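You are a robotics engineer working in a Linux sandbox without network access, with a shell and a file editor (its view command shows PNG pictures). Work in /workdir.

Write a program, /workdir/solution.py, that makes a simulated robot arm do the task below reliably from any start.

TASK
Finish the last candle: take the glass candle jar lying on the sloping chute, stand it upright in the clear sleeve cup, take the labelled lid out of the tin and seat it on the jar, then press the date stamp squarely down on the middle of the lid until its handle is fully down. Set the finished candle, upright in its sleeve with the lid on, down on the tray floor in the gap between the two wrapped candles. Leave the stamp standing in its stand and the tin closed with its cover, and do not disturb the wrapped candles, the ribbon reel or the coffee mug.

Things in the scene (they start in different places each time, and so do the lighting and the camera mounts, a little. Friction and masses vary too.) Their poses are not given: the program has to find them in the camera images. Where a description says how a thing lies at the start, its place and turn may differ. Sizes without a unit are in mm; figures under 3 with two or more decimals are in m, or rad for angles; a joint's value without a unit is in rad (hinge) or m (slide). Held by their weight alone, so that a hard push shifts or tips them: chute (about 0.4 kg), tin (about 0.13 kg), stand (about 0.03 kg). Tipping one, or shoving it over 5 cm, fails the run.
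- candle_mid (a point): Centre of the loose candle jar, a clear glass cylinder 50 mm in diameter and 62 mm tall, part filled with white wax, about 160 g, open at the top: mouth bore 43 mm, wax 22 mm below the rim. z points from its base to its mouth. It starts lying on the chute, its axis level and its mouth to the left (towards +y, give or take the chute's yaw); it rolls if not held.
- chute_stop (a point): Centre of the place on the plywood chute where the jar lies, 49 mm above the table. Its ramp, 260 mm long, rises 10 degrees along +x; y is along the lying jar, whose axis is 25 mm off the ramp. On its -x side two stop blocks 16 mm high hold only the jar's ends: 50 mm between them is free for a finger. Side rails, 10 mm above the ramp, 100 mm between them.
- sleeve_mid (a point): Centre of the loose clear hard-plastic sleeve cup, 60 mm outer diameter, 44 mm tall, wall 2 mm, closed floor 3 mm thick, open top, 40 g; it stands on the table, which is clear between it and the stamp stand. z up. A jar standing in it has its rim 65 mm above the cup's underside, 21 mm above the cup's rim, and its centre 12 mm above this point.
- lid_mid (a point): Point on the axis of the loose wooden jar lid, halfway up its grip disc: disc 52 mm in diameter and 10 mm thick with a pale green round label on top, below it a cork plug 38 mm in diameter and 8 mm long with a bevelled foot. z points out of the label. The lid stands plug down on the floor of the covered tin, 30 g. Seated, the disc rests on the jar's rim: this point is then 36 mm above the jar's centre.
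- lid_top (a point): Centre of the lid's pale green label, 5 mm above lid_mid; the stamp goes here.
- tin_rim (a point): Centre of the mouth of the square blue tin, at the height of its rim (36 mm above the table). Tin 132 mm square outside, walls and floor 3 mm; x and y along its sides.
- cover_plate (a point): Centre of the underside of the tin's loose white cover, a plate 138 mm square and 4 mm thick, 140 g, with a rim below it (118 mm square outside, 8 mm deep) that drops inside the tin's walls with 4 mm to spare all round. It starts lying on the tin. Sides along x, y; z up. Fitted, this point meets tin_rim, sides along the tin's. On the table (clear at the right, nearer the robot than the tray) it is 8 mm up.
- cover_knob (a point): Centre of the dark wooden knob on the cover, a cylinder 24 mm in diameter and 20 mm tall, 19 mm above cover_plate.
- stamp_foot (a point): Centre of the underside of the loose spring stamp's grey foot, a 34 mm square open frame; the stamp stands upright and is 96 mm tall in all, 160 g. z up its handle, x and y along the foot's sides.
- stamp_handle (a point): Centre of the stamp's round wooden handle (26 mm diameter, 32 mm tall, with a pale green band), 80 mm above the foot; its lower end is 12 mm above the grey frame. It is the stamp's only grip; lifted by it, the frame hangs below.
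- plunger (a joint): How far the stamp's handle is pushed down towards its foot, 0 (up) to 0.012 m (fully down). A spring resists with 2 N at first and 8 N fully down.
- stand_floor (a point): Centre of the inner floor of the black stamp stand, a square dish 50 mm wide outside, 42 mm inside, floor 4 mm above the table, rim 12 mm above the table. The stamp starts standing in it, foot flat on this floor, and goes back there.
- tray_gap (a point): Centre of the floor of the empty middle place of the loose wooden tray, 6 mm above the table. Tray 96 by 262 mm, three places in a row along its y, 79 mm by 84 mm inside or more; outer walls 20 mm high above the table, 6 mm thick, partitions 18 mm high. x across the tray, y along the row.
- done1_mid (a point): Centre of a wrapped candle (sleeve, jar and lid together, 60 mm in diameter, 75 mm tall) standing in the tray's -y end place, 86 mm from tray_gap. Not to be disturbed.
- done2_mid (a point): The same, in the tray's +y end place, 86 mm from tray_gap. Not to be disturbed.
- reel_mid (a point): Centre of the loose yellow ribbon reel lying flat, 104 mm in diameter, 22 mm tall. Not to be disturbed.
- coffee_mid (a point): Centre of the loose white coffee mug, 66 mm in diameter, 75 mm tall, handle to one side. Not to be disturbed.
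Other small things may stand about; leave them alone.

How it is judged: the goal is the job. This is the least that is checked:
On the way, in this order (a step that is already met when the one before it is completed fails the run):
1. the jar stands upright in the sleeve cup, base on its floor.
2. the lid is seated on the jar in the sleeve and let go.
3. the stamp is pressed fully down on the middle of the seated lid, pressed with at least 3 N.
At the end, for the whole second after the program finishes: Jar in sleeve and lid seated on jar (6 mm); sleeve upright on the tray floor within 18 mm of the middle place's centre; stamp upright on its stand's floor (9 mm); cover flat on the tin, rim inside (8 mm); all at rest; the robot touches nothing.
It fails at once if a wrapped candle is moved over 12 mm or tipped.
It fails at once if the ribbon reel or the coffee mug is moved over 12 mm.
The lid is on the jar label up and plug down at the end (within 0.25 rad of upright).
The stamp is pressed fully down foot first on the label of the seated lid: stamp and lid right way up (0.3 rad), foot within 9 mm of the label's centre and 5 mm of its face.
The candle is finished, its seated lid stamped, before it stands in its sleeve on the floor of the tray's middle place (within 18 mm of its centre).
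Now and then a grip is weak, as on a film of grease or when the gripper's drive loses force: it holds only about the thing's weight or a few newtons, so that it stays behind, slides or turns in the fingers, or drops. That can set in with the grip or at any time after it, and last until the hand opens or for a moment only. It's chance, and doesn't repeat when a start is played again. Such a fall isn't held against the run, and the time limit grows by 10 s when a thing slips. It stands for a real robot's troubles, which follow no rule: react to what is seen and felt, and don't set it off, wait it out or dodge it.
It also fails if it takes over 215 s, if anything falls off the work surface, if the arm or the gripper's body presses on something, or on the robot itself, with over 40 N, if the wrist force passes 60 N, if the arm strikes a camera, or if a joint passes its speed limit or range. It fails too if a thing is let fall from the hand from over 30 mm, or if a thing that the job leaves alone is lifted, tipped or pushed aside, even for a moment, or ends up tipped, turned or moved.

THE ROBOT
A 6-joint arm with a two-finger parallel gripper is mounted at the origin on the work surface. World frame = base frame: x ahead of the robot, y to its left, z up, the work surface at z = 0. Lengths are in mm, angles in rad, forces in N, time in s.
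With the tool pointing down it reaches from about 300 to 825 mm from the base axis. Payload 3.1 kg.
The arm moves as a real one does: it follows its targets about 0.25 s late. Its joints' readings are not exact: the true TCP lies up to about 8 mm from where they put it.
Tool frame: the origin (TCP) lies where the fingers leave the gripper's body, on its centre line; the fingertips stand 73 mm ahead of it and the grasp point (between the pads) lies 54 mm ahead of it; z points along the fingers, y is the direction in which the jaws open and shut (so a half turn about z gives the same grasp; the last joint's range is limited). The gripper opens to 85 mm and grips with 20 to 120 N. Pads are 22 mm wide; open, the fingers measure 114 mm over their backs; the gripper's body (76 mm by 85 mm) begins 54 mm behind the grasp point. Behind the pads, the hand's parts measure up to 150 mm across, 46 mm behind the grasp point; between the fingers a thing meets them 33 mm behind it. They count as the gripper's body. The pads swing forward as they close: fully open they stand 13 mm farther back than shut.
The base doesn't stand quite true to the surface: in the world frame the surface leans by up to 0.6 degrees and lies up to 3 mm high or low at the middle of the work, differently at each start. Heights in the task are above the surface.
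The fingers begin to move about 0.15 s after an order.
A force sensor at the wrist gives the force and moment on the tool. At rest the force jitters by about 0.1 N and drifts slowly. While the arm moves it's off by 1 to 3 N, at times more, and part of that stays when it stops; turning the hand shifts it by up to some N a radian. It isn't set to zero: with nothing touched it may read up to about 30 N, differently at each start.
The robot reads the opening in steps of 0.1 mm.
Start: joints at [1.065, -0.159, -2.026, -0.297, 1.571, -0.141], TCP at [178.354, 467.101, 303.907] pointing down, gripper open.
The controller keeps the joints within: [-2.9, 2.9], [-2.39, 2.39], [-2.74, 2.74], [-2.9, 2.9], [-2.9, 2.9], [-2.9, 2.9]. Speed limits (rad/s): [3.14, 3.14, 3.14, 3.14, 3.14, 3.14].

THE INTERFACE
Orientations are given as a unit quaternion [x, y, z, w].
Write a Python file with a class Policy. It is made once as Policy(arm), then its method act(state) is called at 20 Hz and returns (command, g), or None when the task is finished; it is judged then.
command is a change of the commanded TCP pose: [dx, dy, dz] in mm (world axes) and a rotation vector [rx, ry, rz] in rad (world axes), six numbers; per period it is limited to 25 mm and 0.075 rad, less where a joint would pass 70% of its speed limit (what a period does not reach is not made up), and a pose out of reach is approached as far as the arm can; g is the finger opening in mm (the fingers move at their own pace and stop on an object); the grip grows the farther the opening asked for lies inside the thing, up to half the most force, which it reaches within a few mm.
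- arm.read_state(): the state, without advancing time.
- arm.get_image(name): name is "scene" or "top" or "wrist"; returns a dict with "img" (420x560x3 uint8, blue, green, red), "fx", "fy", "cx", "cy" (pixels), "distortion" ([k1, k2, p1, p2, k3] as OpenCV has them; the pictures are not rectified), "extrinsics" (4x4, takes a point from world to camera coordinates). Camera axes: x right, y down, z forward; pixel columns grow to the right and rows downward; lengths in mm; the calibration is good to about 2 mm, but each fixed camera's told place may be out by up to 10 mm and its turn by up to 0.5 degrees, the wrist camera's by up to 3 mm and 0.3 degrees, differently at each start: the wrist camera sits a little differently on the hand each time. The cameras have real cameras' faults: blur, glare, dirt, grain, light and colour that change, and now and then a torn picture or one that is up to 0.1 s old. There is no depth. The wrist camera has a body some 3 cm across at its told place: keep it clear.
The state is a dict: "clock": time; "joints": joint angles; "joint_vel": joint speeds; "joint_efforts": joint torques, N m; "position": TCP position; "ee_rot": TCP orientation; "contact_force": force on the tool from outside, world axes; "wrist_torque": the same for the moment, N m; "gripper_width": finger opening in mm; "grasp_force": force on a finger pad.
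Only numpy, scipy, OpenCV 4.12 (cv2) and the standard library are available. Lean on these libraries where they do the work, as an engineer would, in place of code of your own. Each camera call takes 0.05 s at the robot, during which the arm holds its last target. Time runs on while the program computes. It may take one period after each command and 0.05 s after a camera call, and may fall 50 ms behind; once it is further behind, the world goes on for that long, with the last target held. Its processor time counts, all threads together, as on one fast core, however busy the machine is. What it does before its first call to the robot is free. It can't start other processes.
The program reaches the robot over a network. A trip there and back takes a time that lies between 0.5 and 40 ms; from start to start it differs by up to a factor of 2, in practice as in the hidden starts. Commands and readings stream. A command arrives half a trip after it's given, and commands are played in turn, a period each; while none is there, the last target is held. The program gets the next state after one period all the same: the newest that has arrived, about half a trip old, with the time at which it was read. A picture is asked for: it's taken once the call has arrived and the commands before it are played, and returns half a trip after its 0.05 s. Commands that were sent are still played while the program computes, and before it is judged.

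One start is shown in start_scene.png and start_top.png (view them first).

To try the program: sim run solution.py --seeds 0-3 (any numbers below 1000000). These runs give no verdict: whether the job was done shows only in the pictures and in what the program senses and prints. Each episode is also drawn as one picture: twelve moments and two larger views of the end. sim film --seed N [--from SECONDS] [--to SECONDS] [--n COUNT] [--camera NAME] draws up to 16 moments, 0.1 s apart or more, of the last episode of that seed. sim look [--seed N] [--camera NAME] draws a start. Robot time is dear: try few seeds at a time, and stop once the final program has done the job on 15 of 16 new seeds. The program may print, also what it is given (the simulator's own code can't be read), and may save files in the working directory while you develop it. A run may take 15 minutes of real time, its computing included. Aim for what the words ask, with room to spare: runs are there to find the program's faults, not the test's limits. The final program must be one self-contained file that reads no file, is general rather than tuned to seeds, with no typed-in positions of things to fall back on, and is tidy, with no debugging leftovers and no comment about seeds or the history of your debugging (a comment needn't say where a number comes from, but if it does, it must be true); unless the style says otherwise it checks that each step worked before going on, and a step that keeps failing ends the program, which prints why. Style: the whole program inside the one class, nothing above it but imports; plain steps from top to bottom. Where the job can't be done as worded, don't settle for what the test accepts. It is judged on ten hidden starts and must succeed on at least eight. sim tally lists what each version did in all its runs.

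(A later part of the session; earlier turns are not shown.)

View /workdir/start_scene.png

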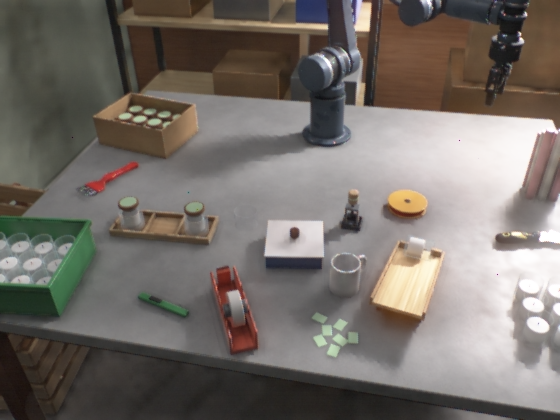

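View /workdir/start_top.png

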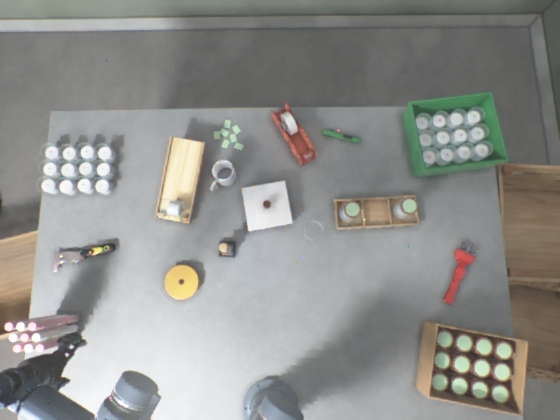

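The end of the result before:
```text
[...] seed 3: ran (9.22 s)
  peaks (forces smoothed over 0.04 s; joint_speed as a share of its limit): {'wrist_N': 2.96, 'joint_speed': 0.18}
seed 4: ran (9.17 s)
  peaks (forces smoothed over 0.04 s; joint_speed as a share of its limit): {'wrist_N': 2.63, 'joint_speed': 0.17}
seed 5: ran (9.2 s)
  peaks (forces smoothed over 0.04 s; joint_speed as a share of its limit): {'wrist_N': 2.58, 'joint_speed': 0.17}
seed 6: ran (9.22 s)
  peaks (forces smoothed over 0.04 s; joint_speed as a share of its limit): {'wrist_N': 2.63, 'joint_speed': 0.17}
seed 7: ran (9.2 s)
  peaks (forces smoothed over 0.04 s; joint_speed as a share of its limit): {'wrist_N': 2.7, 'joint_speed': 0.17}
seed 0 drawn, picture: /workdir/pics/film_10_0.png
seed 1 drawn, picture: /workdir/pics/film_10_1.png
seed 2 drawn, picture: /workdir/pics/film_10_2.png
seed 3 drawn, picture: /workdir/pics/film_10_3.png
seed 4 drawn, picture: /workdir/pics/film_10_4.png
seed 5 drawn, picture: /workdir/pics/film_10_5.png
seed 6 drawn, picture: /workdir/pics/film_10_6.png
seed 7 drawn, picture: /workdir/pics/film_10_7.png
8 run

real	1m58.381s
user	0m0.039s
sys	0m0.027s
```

```bash
cd /workdir; cat > dev/u.py <<'E'
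import numpy as np, pickle, cv2, glob
from scipy.spatial.transform import Rotation as R
np.set_printoptions(precision=3,suppress=True,linewidth=170)
def load(f): return pickle.load(open(f,'rb'))
def proj(im,P):
    E=np.array(im['extrinsics']);c=P@E[:3,:3].T+E[:3,3];x=c[...,0]/c[...,2];y=c[...,1]/c[...,2]
    k1,k2,p1,p2,k3=im['distortion'];r=x*x+y*y;f=1+r*(k1+r*(k2+r*k3))
    return np.stack([(x*f+2*p1*x*y+p2*(r+2*x*x))*im['fx']+im['cx'],(y*f+p1*(r+2*y*y)+2*p2*x*y)*im['fy']+im['cy']],-1)
def ortho(im,img,z,x0,x1,y0,y1,s):
    X,Y=np.meshgrid(np.arange(x1,x0,-s),np.arange(y1,y0,-s),indexing='ij')
    uv=proj(im,np.stack([X,Y,X*0+z],-1)).astype('f4')
    return cv2.remap(img,uv[...,0],uv[...,1],cv2.INTER_CUBIC)
def grid(ims,n):
    ims=list(ims)
    while len(ims)%n: ims.append(ims[0]*0)
    return np.vstack([np.hstack(ims[i:i+n]) for i in range(0,len(ims),n)])
E
cat > dev/v1.py <<'E'
from u import *
T=[];W=[];S=[]
for f in sorted(glob.glob('data/p1_*')):
    log,pics=load(f)
    for nm,L in(('top',T),('scene',S)):
        t=[p[2] for p in pics if p[1]==nm]
        img=np.median([i['img'] for i in t],0).astype('u1')
        o=ortho(t[0],img,20,250,850,-500,500,1.25)
        for x in range(300,850,100): cv2.putText(o,str(x),(0,int((850-x)/1.25)),0,.4,(0,0,255))
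        for y in range(-400,500,100): cv2.putText(o,str(y),(int((500-y)/1.25),475),0,.4,(0,0,255))
        L.append(o)
    W+=[p[2]['img'] for p in pics if p[1]=='wrist'][::3]
cv2.imwrite('a.png',grid(T,2));cv2.imwrite('b.png',grid(W[:12],3));cv2.imwrite('c.png',grid(W[12:],3))
for st,p,q in log[::4]: print(round(st['clock'],3),p,st['position']-p,(R.from_quat(st['ee_rot'])*R.from_quat(q).inv()).as_rotvec(),st['contact_force'],st['joints'])
E
cd dev; python3 v1.py
```

View /workdir/dev/a.png

View /workdir/dev/b.png

View /workdir/dev/c.png

```text
0.0 [177.566 464.721 296.191] [0. 0. 0.] [0. 0. 0.] [ 1.29  -4.312  0.478] [ 1.063 -0.153 -2.033 -0.289  1.574 -0.141]
0.742 [187.154 459.549 294.338] [-9.446  5.037  1.565] [-0.001  0.001  0.033] [ 0.902 -4.215 -0.485] [ 1.063 -0.153 -2.033 -0.289  1.574 -0.141]
0.942 [213.179 445.51  289.307] [-29.483  18.133  10.047] [ 0.009 -0.005  0.103] [-0.14  -4.157  1.079] [ 1.051 -0.156 -2.033 -0.299  1.573 -0.13 ]
1.142 [251.531 424.822 281.894] [-42.502  26.278  15.381] [ 0.011 -0.01   0.153] [ 1.668 -4.031 -0.56 ] [ 0.995 -0.161 -2.047 -0.315  1.571 -0.102]
1.342 [298.103 399.699 272.892] [-53.708  32.625  20.359] [ 0.013 -0.015  0.194] [-0.225 -4.265  0.318] [ 0.915 -0.16  -2.063 -0.338  1.569 -0.059]
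1.542 [348.783 372.361 263.095] [-60.313  36.782  22.588] [ 0.011 -0.017  0.218] [ 1.017 -6.967  1.097] [ 0.817 -0.14  -2.07  -0.37   1.568 -0.003]
1.742 [399.463 345.022 253.299] [-63.636  36.646  18.917] [ 0.003 -0.012  0.224] [ 0.517 -5.727  2.059] [ 0.712 -0.097 -2.07  -0.407  1.566  0.065]
1.942 [446.034 319.9   244.297] [-60.814  34.839  17.561] [-0.001 -0.011  0.212] [ 3.705 -3.368 -3.369] [ 0.612 -0.035 -2.045 -0.444  1.564  0.14 ]
2.142 [484.387 299.211 236.884] [-52.516  30.243  16.046] [-0.004 -0.012  0.182] [ 1.636 -6.201 -1.706] [ 0.524  0.035 -2.003 -0.475  1.563  0.217]
2.342 [510.412 285.172 231.853] [-38.803  22.2    13.394] [-0.005 -0.012  0.133] [ 1.418 -4.065 -0.18 ] [ 0.455  0.104 -1.955 -0.496  1.561  0.288]
2.542 [520. 280. 230.] [-17.028   8.49   10.528] [-0.006 -0.015  0.059] [ 1.797 -4.491  0.151] [ 0.402  0.158 -1.911 -0.509  1.56   0.343]
2.742 [520. 280. 230.] [-3.271  2.361  8.295] [-0.011 -0.019  0.015] [ 2.743 -4.963 -0.414] [ 0.385  0.186 -1.886 -0.515  1.554  0.37 ]
2.942 [520. 280. 230.] [-0.205  2.351  7.815] [-0.008 -0.019  0.005] [ 1.187 -5.022 -0.105] [ 0.382  0.194 -1.878 -0.516  1.557  0.377]
3.142 [520. 280. 230.] [0.471 2.496 7.74 ] [-0.007 -0.019  0.003] [ 1.388 -4.798 -0.252] [ 0.382  0.196 -1.877 -0.517  1.558  0.379]
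3.508 [519.047 276.188 230.   ] [1.703 6.209 7.719] [-0.006 -0.019  0.002] [ 1.223 -4.852 -0.134] [ 0.381  0.196 -1.876 -0.517  1.558  0.379]
3.708 [512.251 249.002 230.   ] [ 8.329 31.045  7.965] [-0.005 -0.02   0.003] [ 2.382 -4.689  0.112] [ 0.378  0.192 -1.881 -0.519  1.559  0.375]
3.908 [500.77 203.08 230.  ] [12.824 54.956  7.655] [-0.001 -0.017  0.006] [ 0.687 -6.038  0.474] [ 0.345  0.147 -1.934 -0.527  1.564  0.339]
4.108 [486.81  147.239 230.   ] [17.716 69.02   8.623] [-0.001 -0.018  0.005] [ 0.37  -6.178 -1.41 ] [ 0.278  0.073 -2.016 -0.535  1.565  0.274]
4.308 [472.574  90.295 230.   ] [19.839 73.16   9.302] [-0.002 -0.02   0.004] [ 1.245 -4.168 -0.156] [ 0.186 -0.017 -2.108 -0.539  1.565  0.182]
4.508 [460.267  41.066 230.   ] [19.451 66.941 10.507] [-0.002 -0.025  0.004] [ 0.894 -4.457 -0.745] [ 0.079 -0.104 -2.189 -0.539  1.567  0.075]
4.708 [452.092   8.369 230.   ] [15.574 49.995 11.061] [-0.002 -0.028  0.003] [ 2.059 -5.772  0.531] [-0.025 -0.172 -2.248 -0.533  1.569 -0.028]
4.908 [450.   0. 230.] [ 8.543 20.327 10.949] [-0.003 -0.029 -0.004] [ 0.815 -5.441 -0.184] [-0.109 -0.214 -2.282 -0.525  1.57  -0.106]
5.108 [450.   0. 230.] [3.1   5.498 9.089] [-0.006 -0.023 -0.002] [ 1.489 -5.167 -0.235] [-0.143 -0.23  -2.296 -0.518  1.569 -0.14 ]
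5.308 [450.   0. 230.] [1.438 3.113 8.203] [-0.005 -0.02   0.001] [ 1.15  -5.123 -0.319] [-0.149 -0.234 -2.3   -0.516  1.569 -0.15 ]
5.508 [450.   0. 230.] [0.99  2.72  7.887] [-0.005 -0.019  0.002] [ 1.38  -4.618  0.098] [-0.15  -0.235 -2.301 -0.515  1.569 -0.152]
5.883 [452.581  -9.217 230.   ] [-1.741 11.494  7.754] [-0.005 -0.019  0.002] [ 1.404 -4.549  0.096] [-0.151 -0.235 -2.301 -0.515  1.569 -0.153]
6.083 [462.49  -44.606 230.   ] [-11.373  42.419   5.663] [-0.002 -0.014  0.012] [ 1.015 -2.227 -1.072] [-0.161 -0.23  -2.301 -0.514  1.571 -0.174]
6.283 [476.987 -96.381 230.   ] [-16.432  62.126   5.94 ] [-0.003 -0.013  0.007] [ 0.36  -4.428  1.095] [-0.227 -0.193 -2.271 -0.52   1.571 -0.234]
6.483 [ 493.013 -153.619  230.   ] [-18.743  73.021   6.025] [-0.003 -0.012  0.005] [ 0.614 -3.813  1.319] [-0.315 -0.129 -2.217 -0.53   1.571 -0.321]
6.683 [ 507.51  -205.394  230.   ] [-17.572  71.024   6.22 ] [-0.003 -0.012  0.005] [ 1.768 -4.749  0.034] [-0.407 -0.044 -2.14  -0.537  1.573 -0.412]
6.883 [ 517.419 -240.783  230.   ] [-13.012  54.98    6.378] [-0.003 -0.013  0.004] [ 1.52  -6.103 -0.718] [-0.485  0.043 -2.052 -0.538  1.574 -0.489]
7.083 [ 520. -250.  230.] [-5.793 23.77   7.144] [-0.005 -0.018 -0.   ] [ 0.634 -5.273  0.333] [-0.541  0.111 -1.979 -0.538  1.576 -0.541]
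7.283 [ 520. -250.  230.] [-1.853  6.019  7.423] [-0.008 -0.017 -0.001] [ 1.929 -4.745  0.456] [-0.564  0.141 -1.944 -0.533  1.573 -0.562]
7.483 [ 520. -250.  230.] [0.159 3.275 7.642] [-0.007 -0.018  0.002] [ 1.419 -4.774 -0.289] [-0.566  0.149 -1.935 -0.532  1.575 -0.568]
7.683 [ 520. -250.  230.] [0.701 2.744 7.706] [-0.006 -0.018  0.002] [ 1.343 -4.615 -0.176] [-0.567  0.151 -1.932 -0.531  1.576 -0.569]
```

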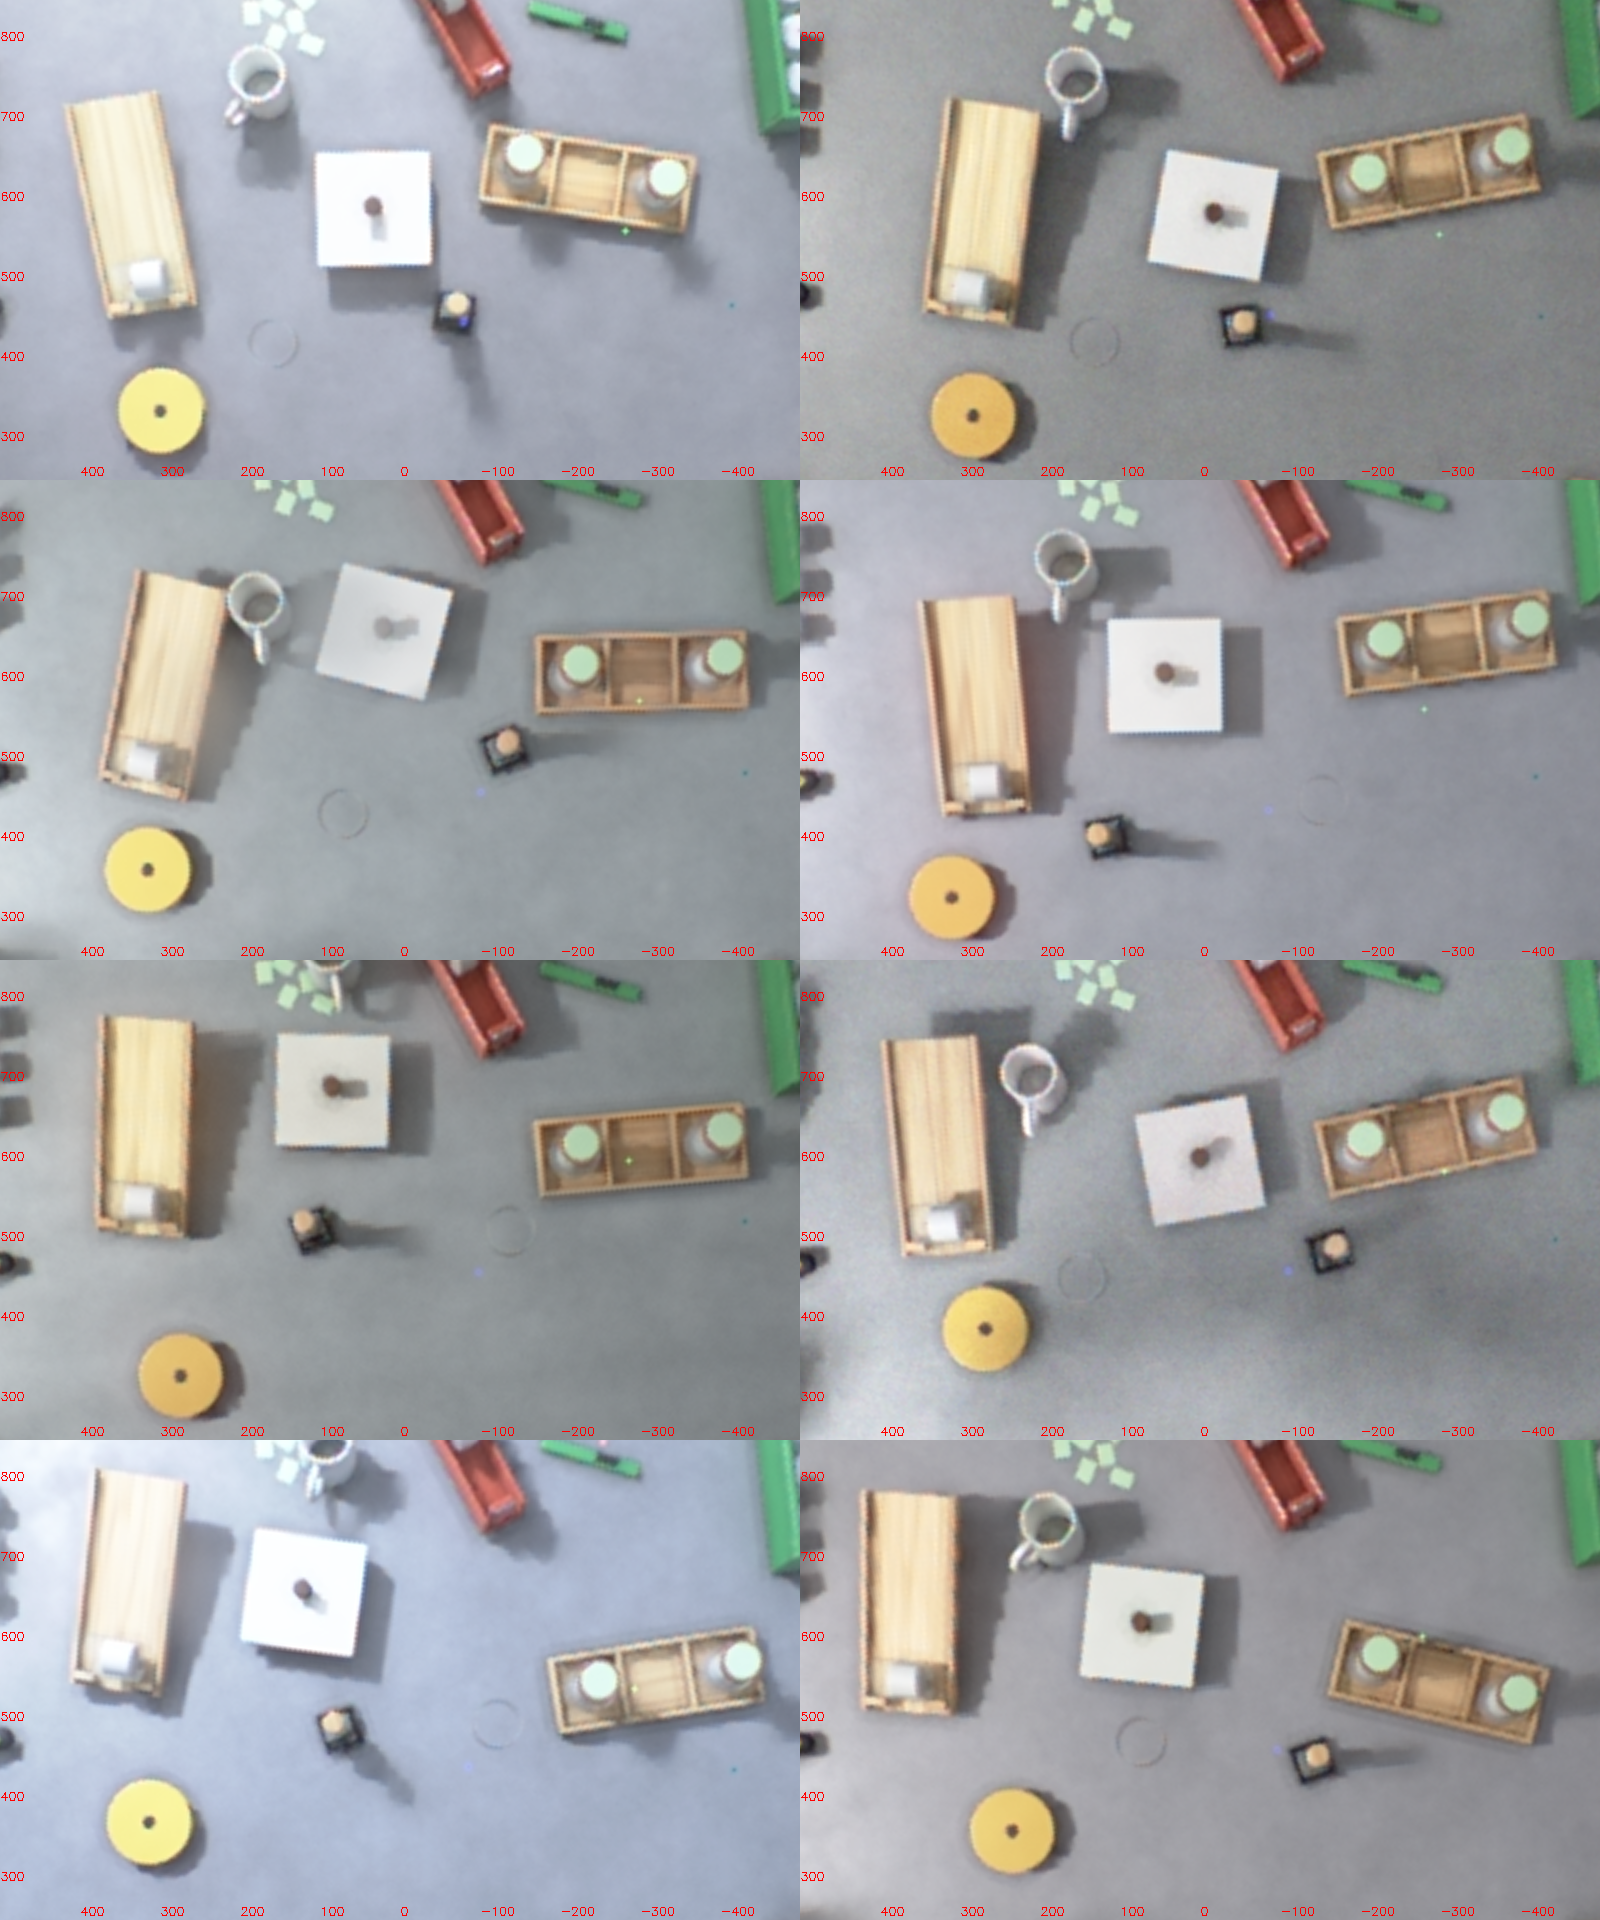

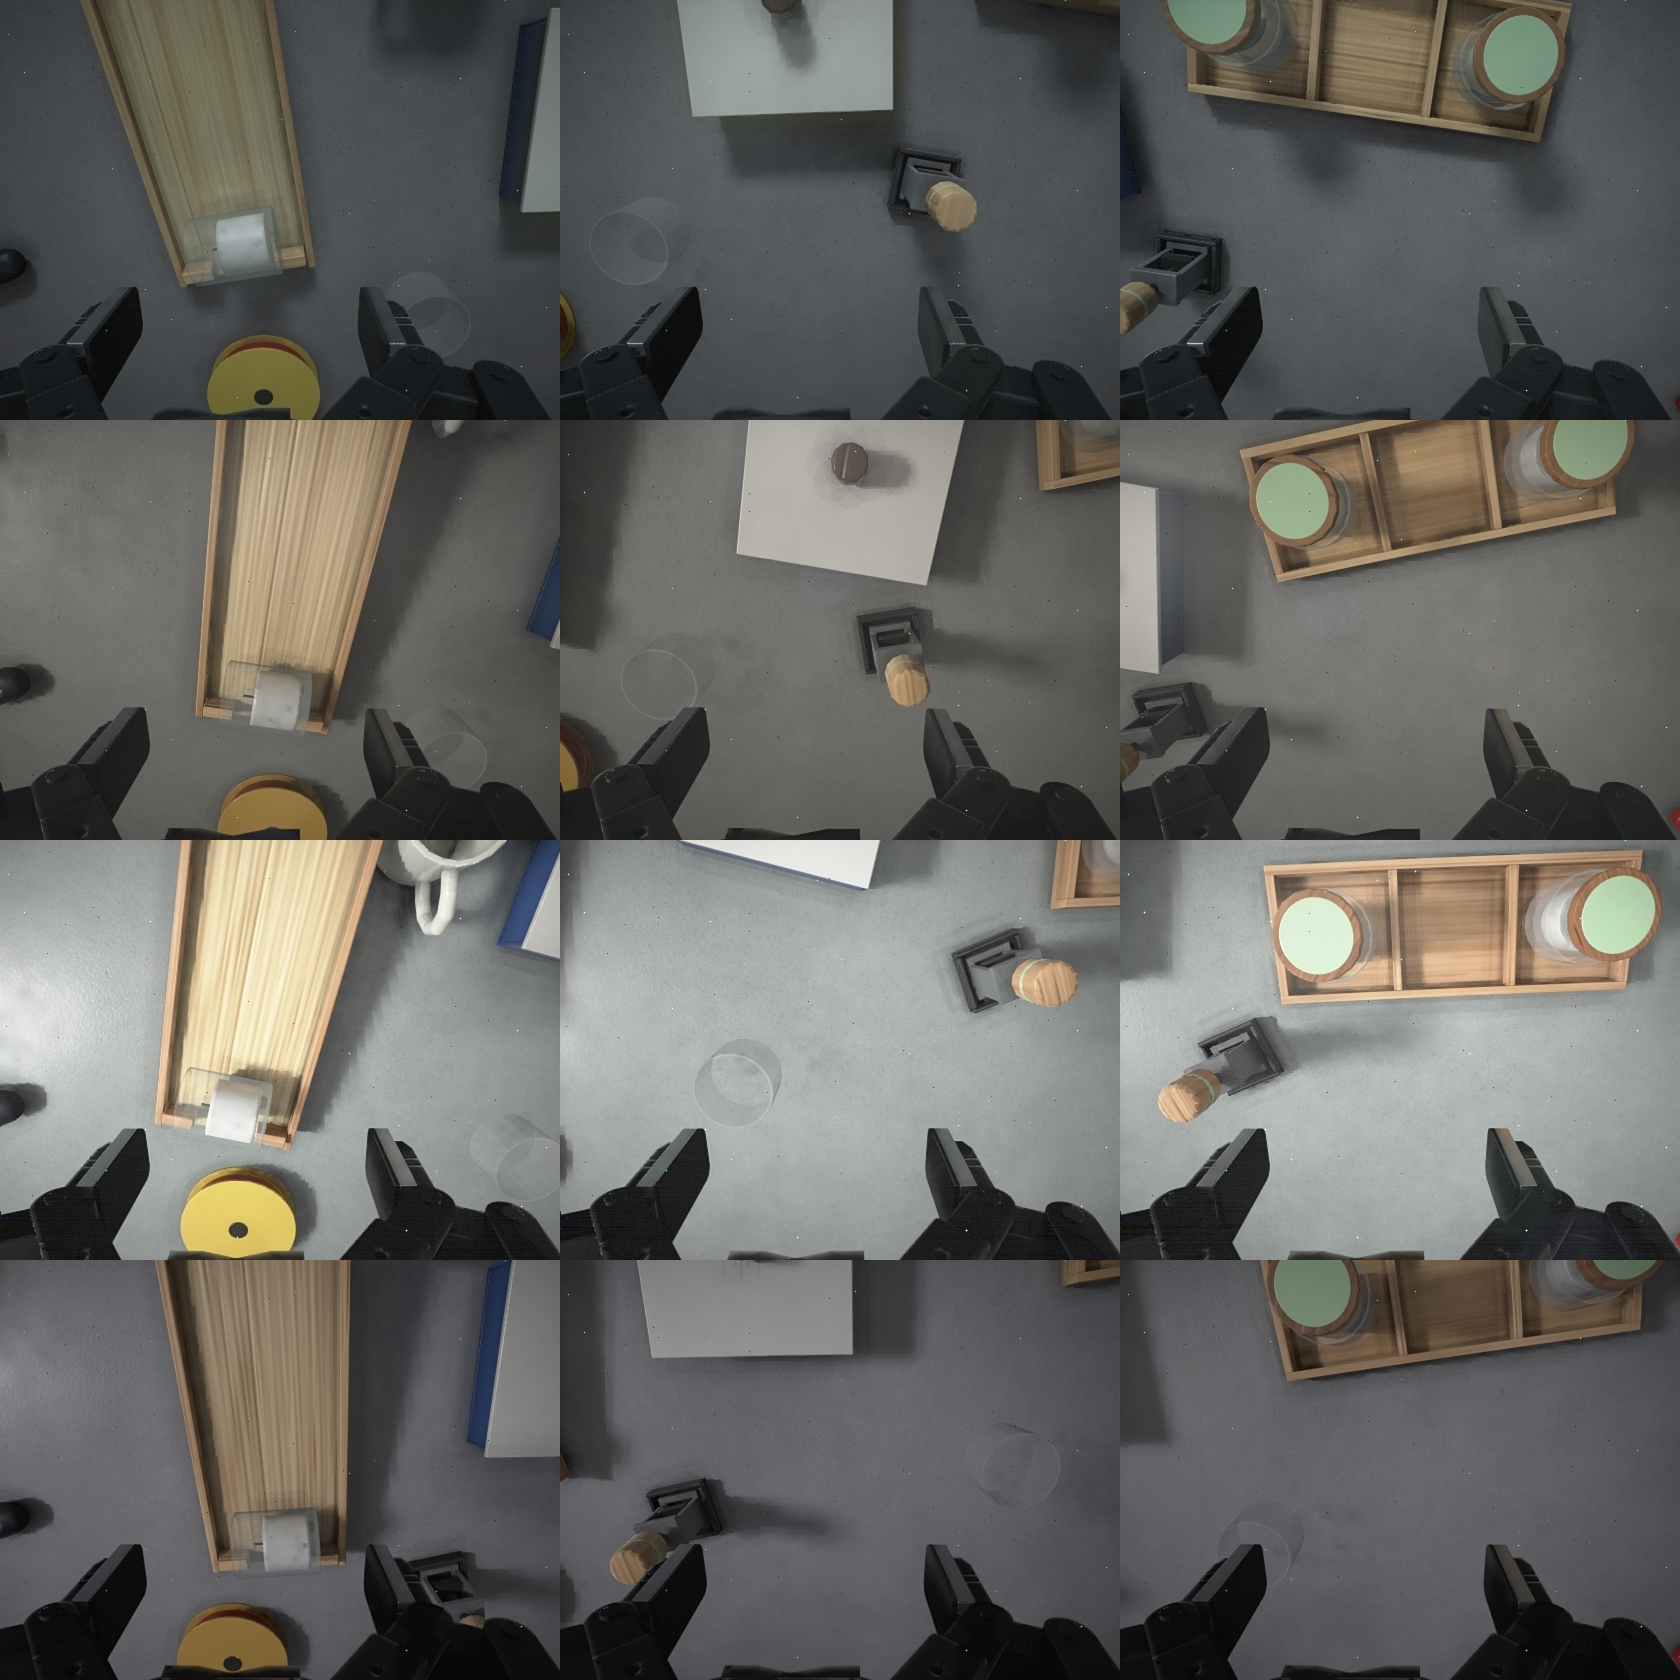

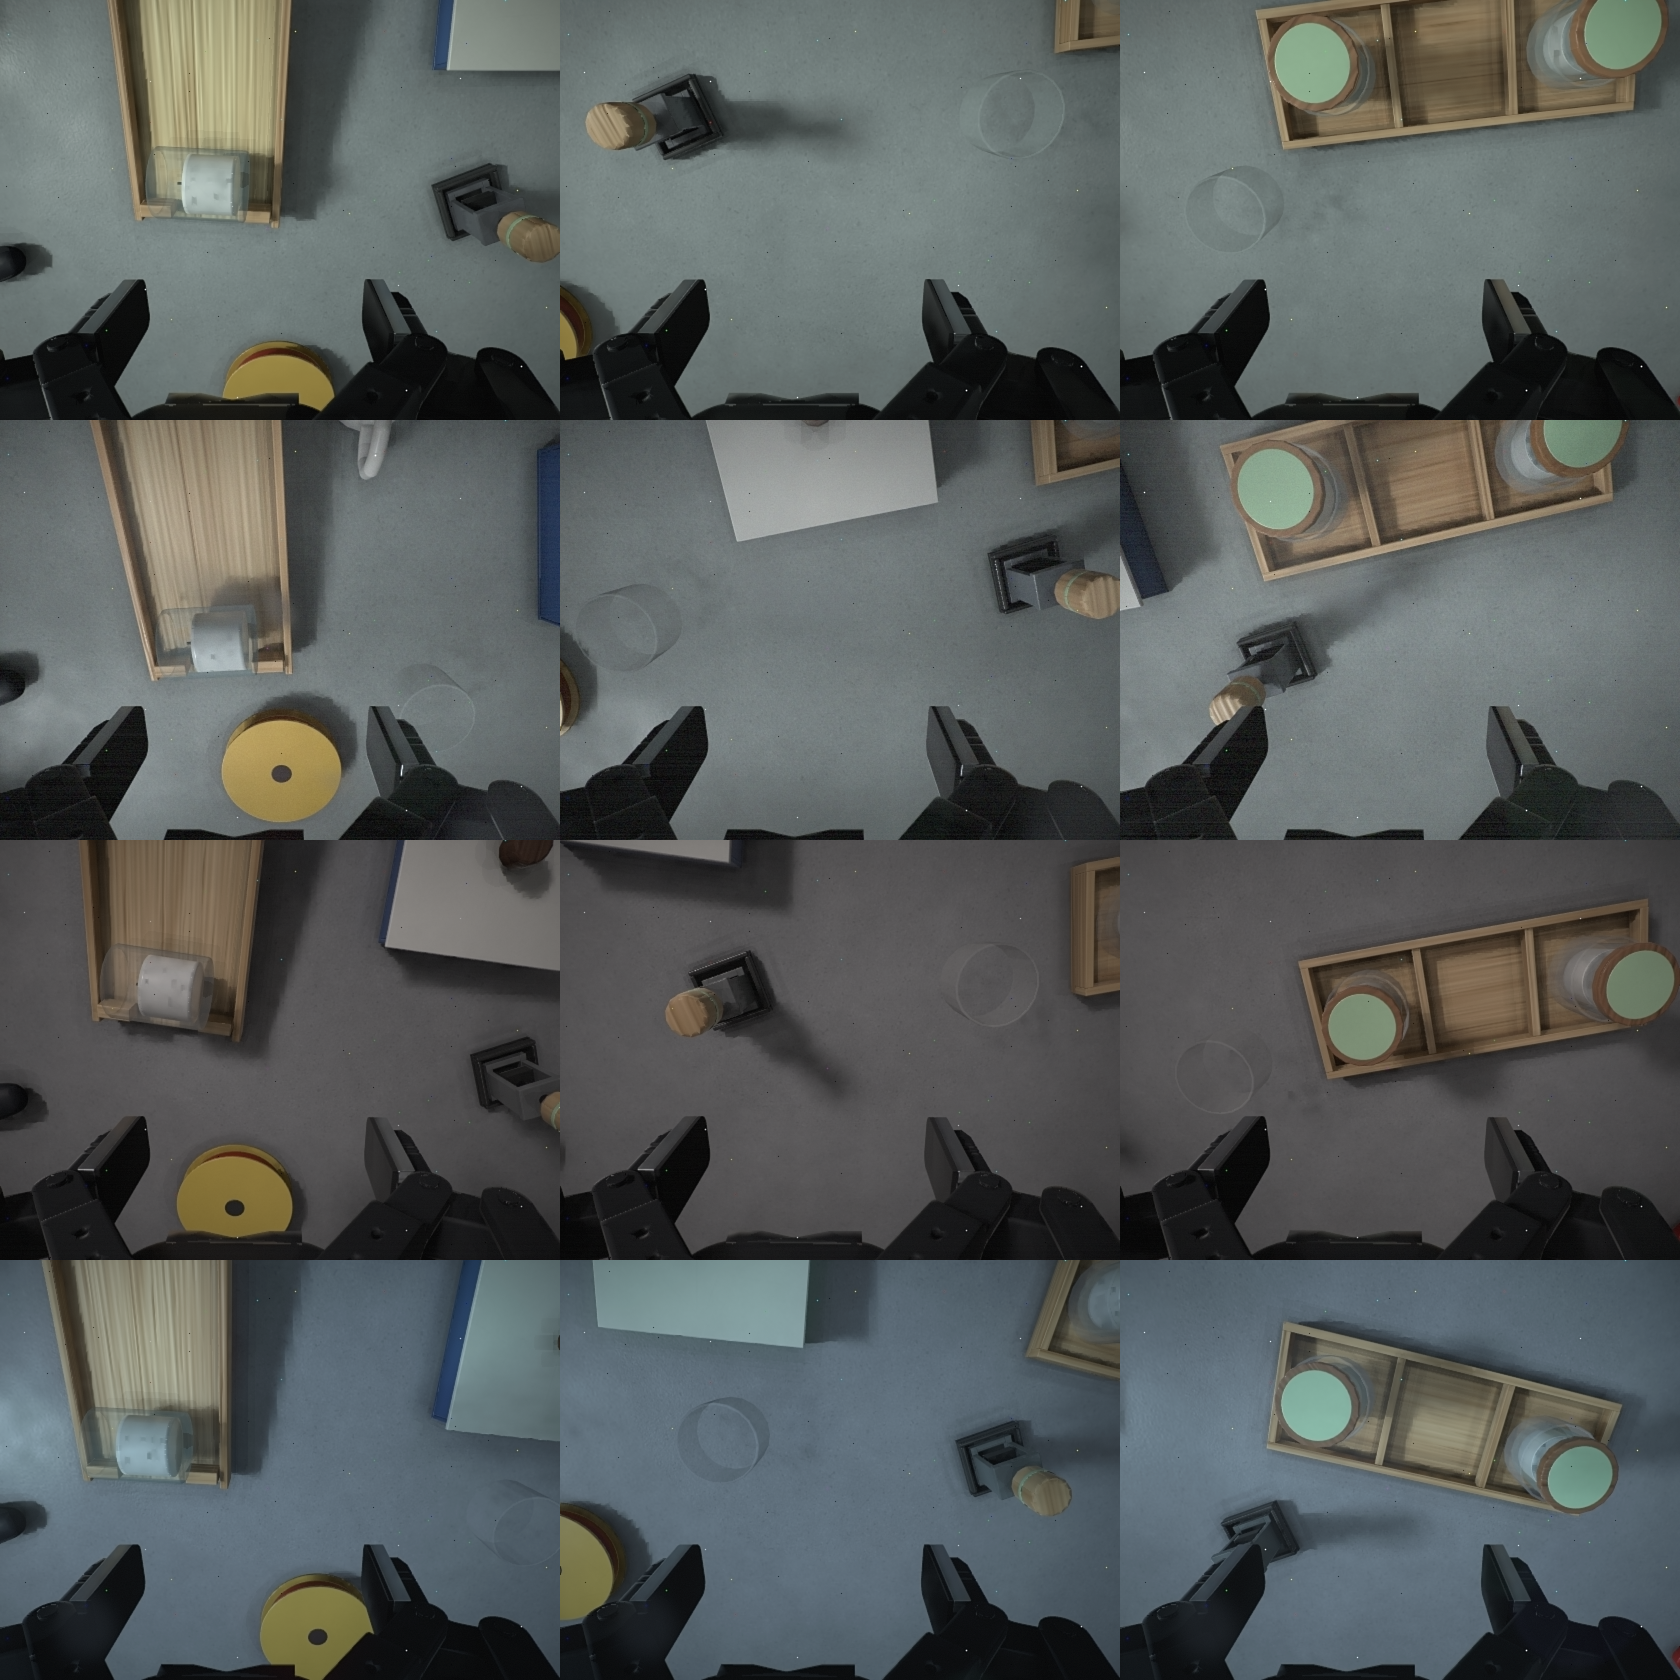

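```bash
cd /workdir/dev; cat > v2.py <<'E'
from u import *
F=[];O=[]
for k,f in enumerate(sorted(glob.glob('data/p1_*'))):
    log,pics=load(f)
    t=[p[2] for p in pics if p[0]=='s1']
    img=np.median([i['img'] for i in t],0)
    img=np.clip((img/np.median(img)*.55)**.7*255,0,255).astype('u1')
    F.append(cv2.resize(np.hstack([img[265:385,60:170],img[265:385,345:455]]),None,fx=3.5,fy=3.5,interpolation=cv2.INTER_CUBIC))
    if k in(2,4,6,7):
        t=[p[2] for p in pics if p[0]=='s0']
        img=np.median([i['img'] for i in t],0);img=np.clip((img/np.median(img)*.45)*255,0,255).astype('u1')
        O.append(ortho(t[0],img,49,440,640,240,440,.25))
cv2.imwrite('a.png',grid(F,2));cv2.imwrite('b.png',grid(O,2))
from scipy.optimize import least_squares
Q=np.array([s['joints'] for s,_,_ in log]);P=np.array([s['position'] for s,_,_ in log]);RR=R.from_quat([s['ee_rot'] for s,_,_ in log])
def fk(q,a):
    h,l1,l2,d,l3,l4=a
    Rz=lambda t:R.from_rotvec(np.outer(t,[0,0,1]));Ry=lambda t:R.from_rotvec(np.outer(t,[0,1,0]))
    r=Rz(q[:,0]);p=np.array([0,0,h])+0*q[:,:3]
    r=r*Ry(q[:,1]);p=p+r.apply([0,0,l1])
    r=r*Ry(-q[:,2]);p=p+r.apply([0,d,l2])
    r=r*Ry(q[:,3]);p=p+r.apply([0,0,l3])
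    return p,r
for sg in(1,-1):
  def res(a):
    p,r=fk(Q,a);r=r*R.from_rotvec(np.outer(sg*(Q[:,4]-np.pi/2),[0,0,1]))
    return (p+r.apply([a[5],0,0])-P).ravel()
  s=least_squares(res,[200,400,400,70,100,200]);print(s.x,np.abs(s.fun).max())
E
python3 v2.py
```

View /workdir/dev/a.png

View /workdir/dev/b.png

```text
[234.23 338.05 356.35  70.29 207.65 159.91] 2.8421709430404007e-13
[149.211 338.348 353.187  69.441 211.539  76.653] 3.45261194334023
```

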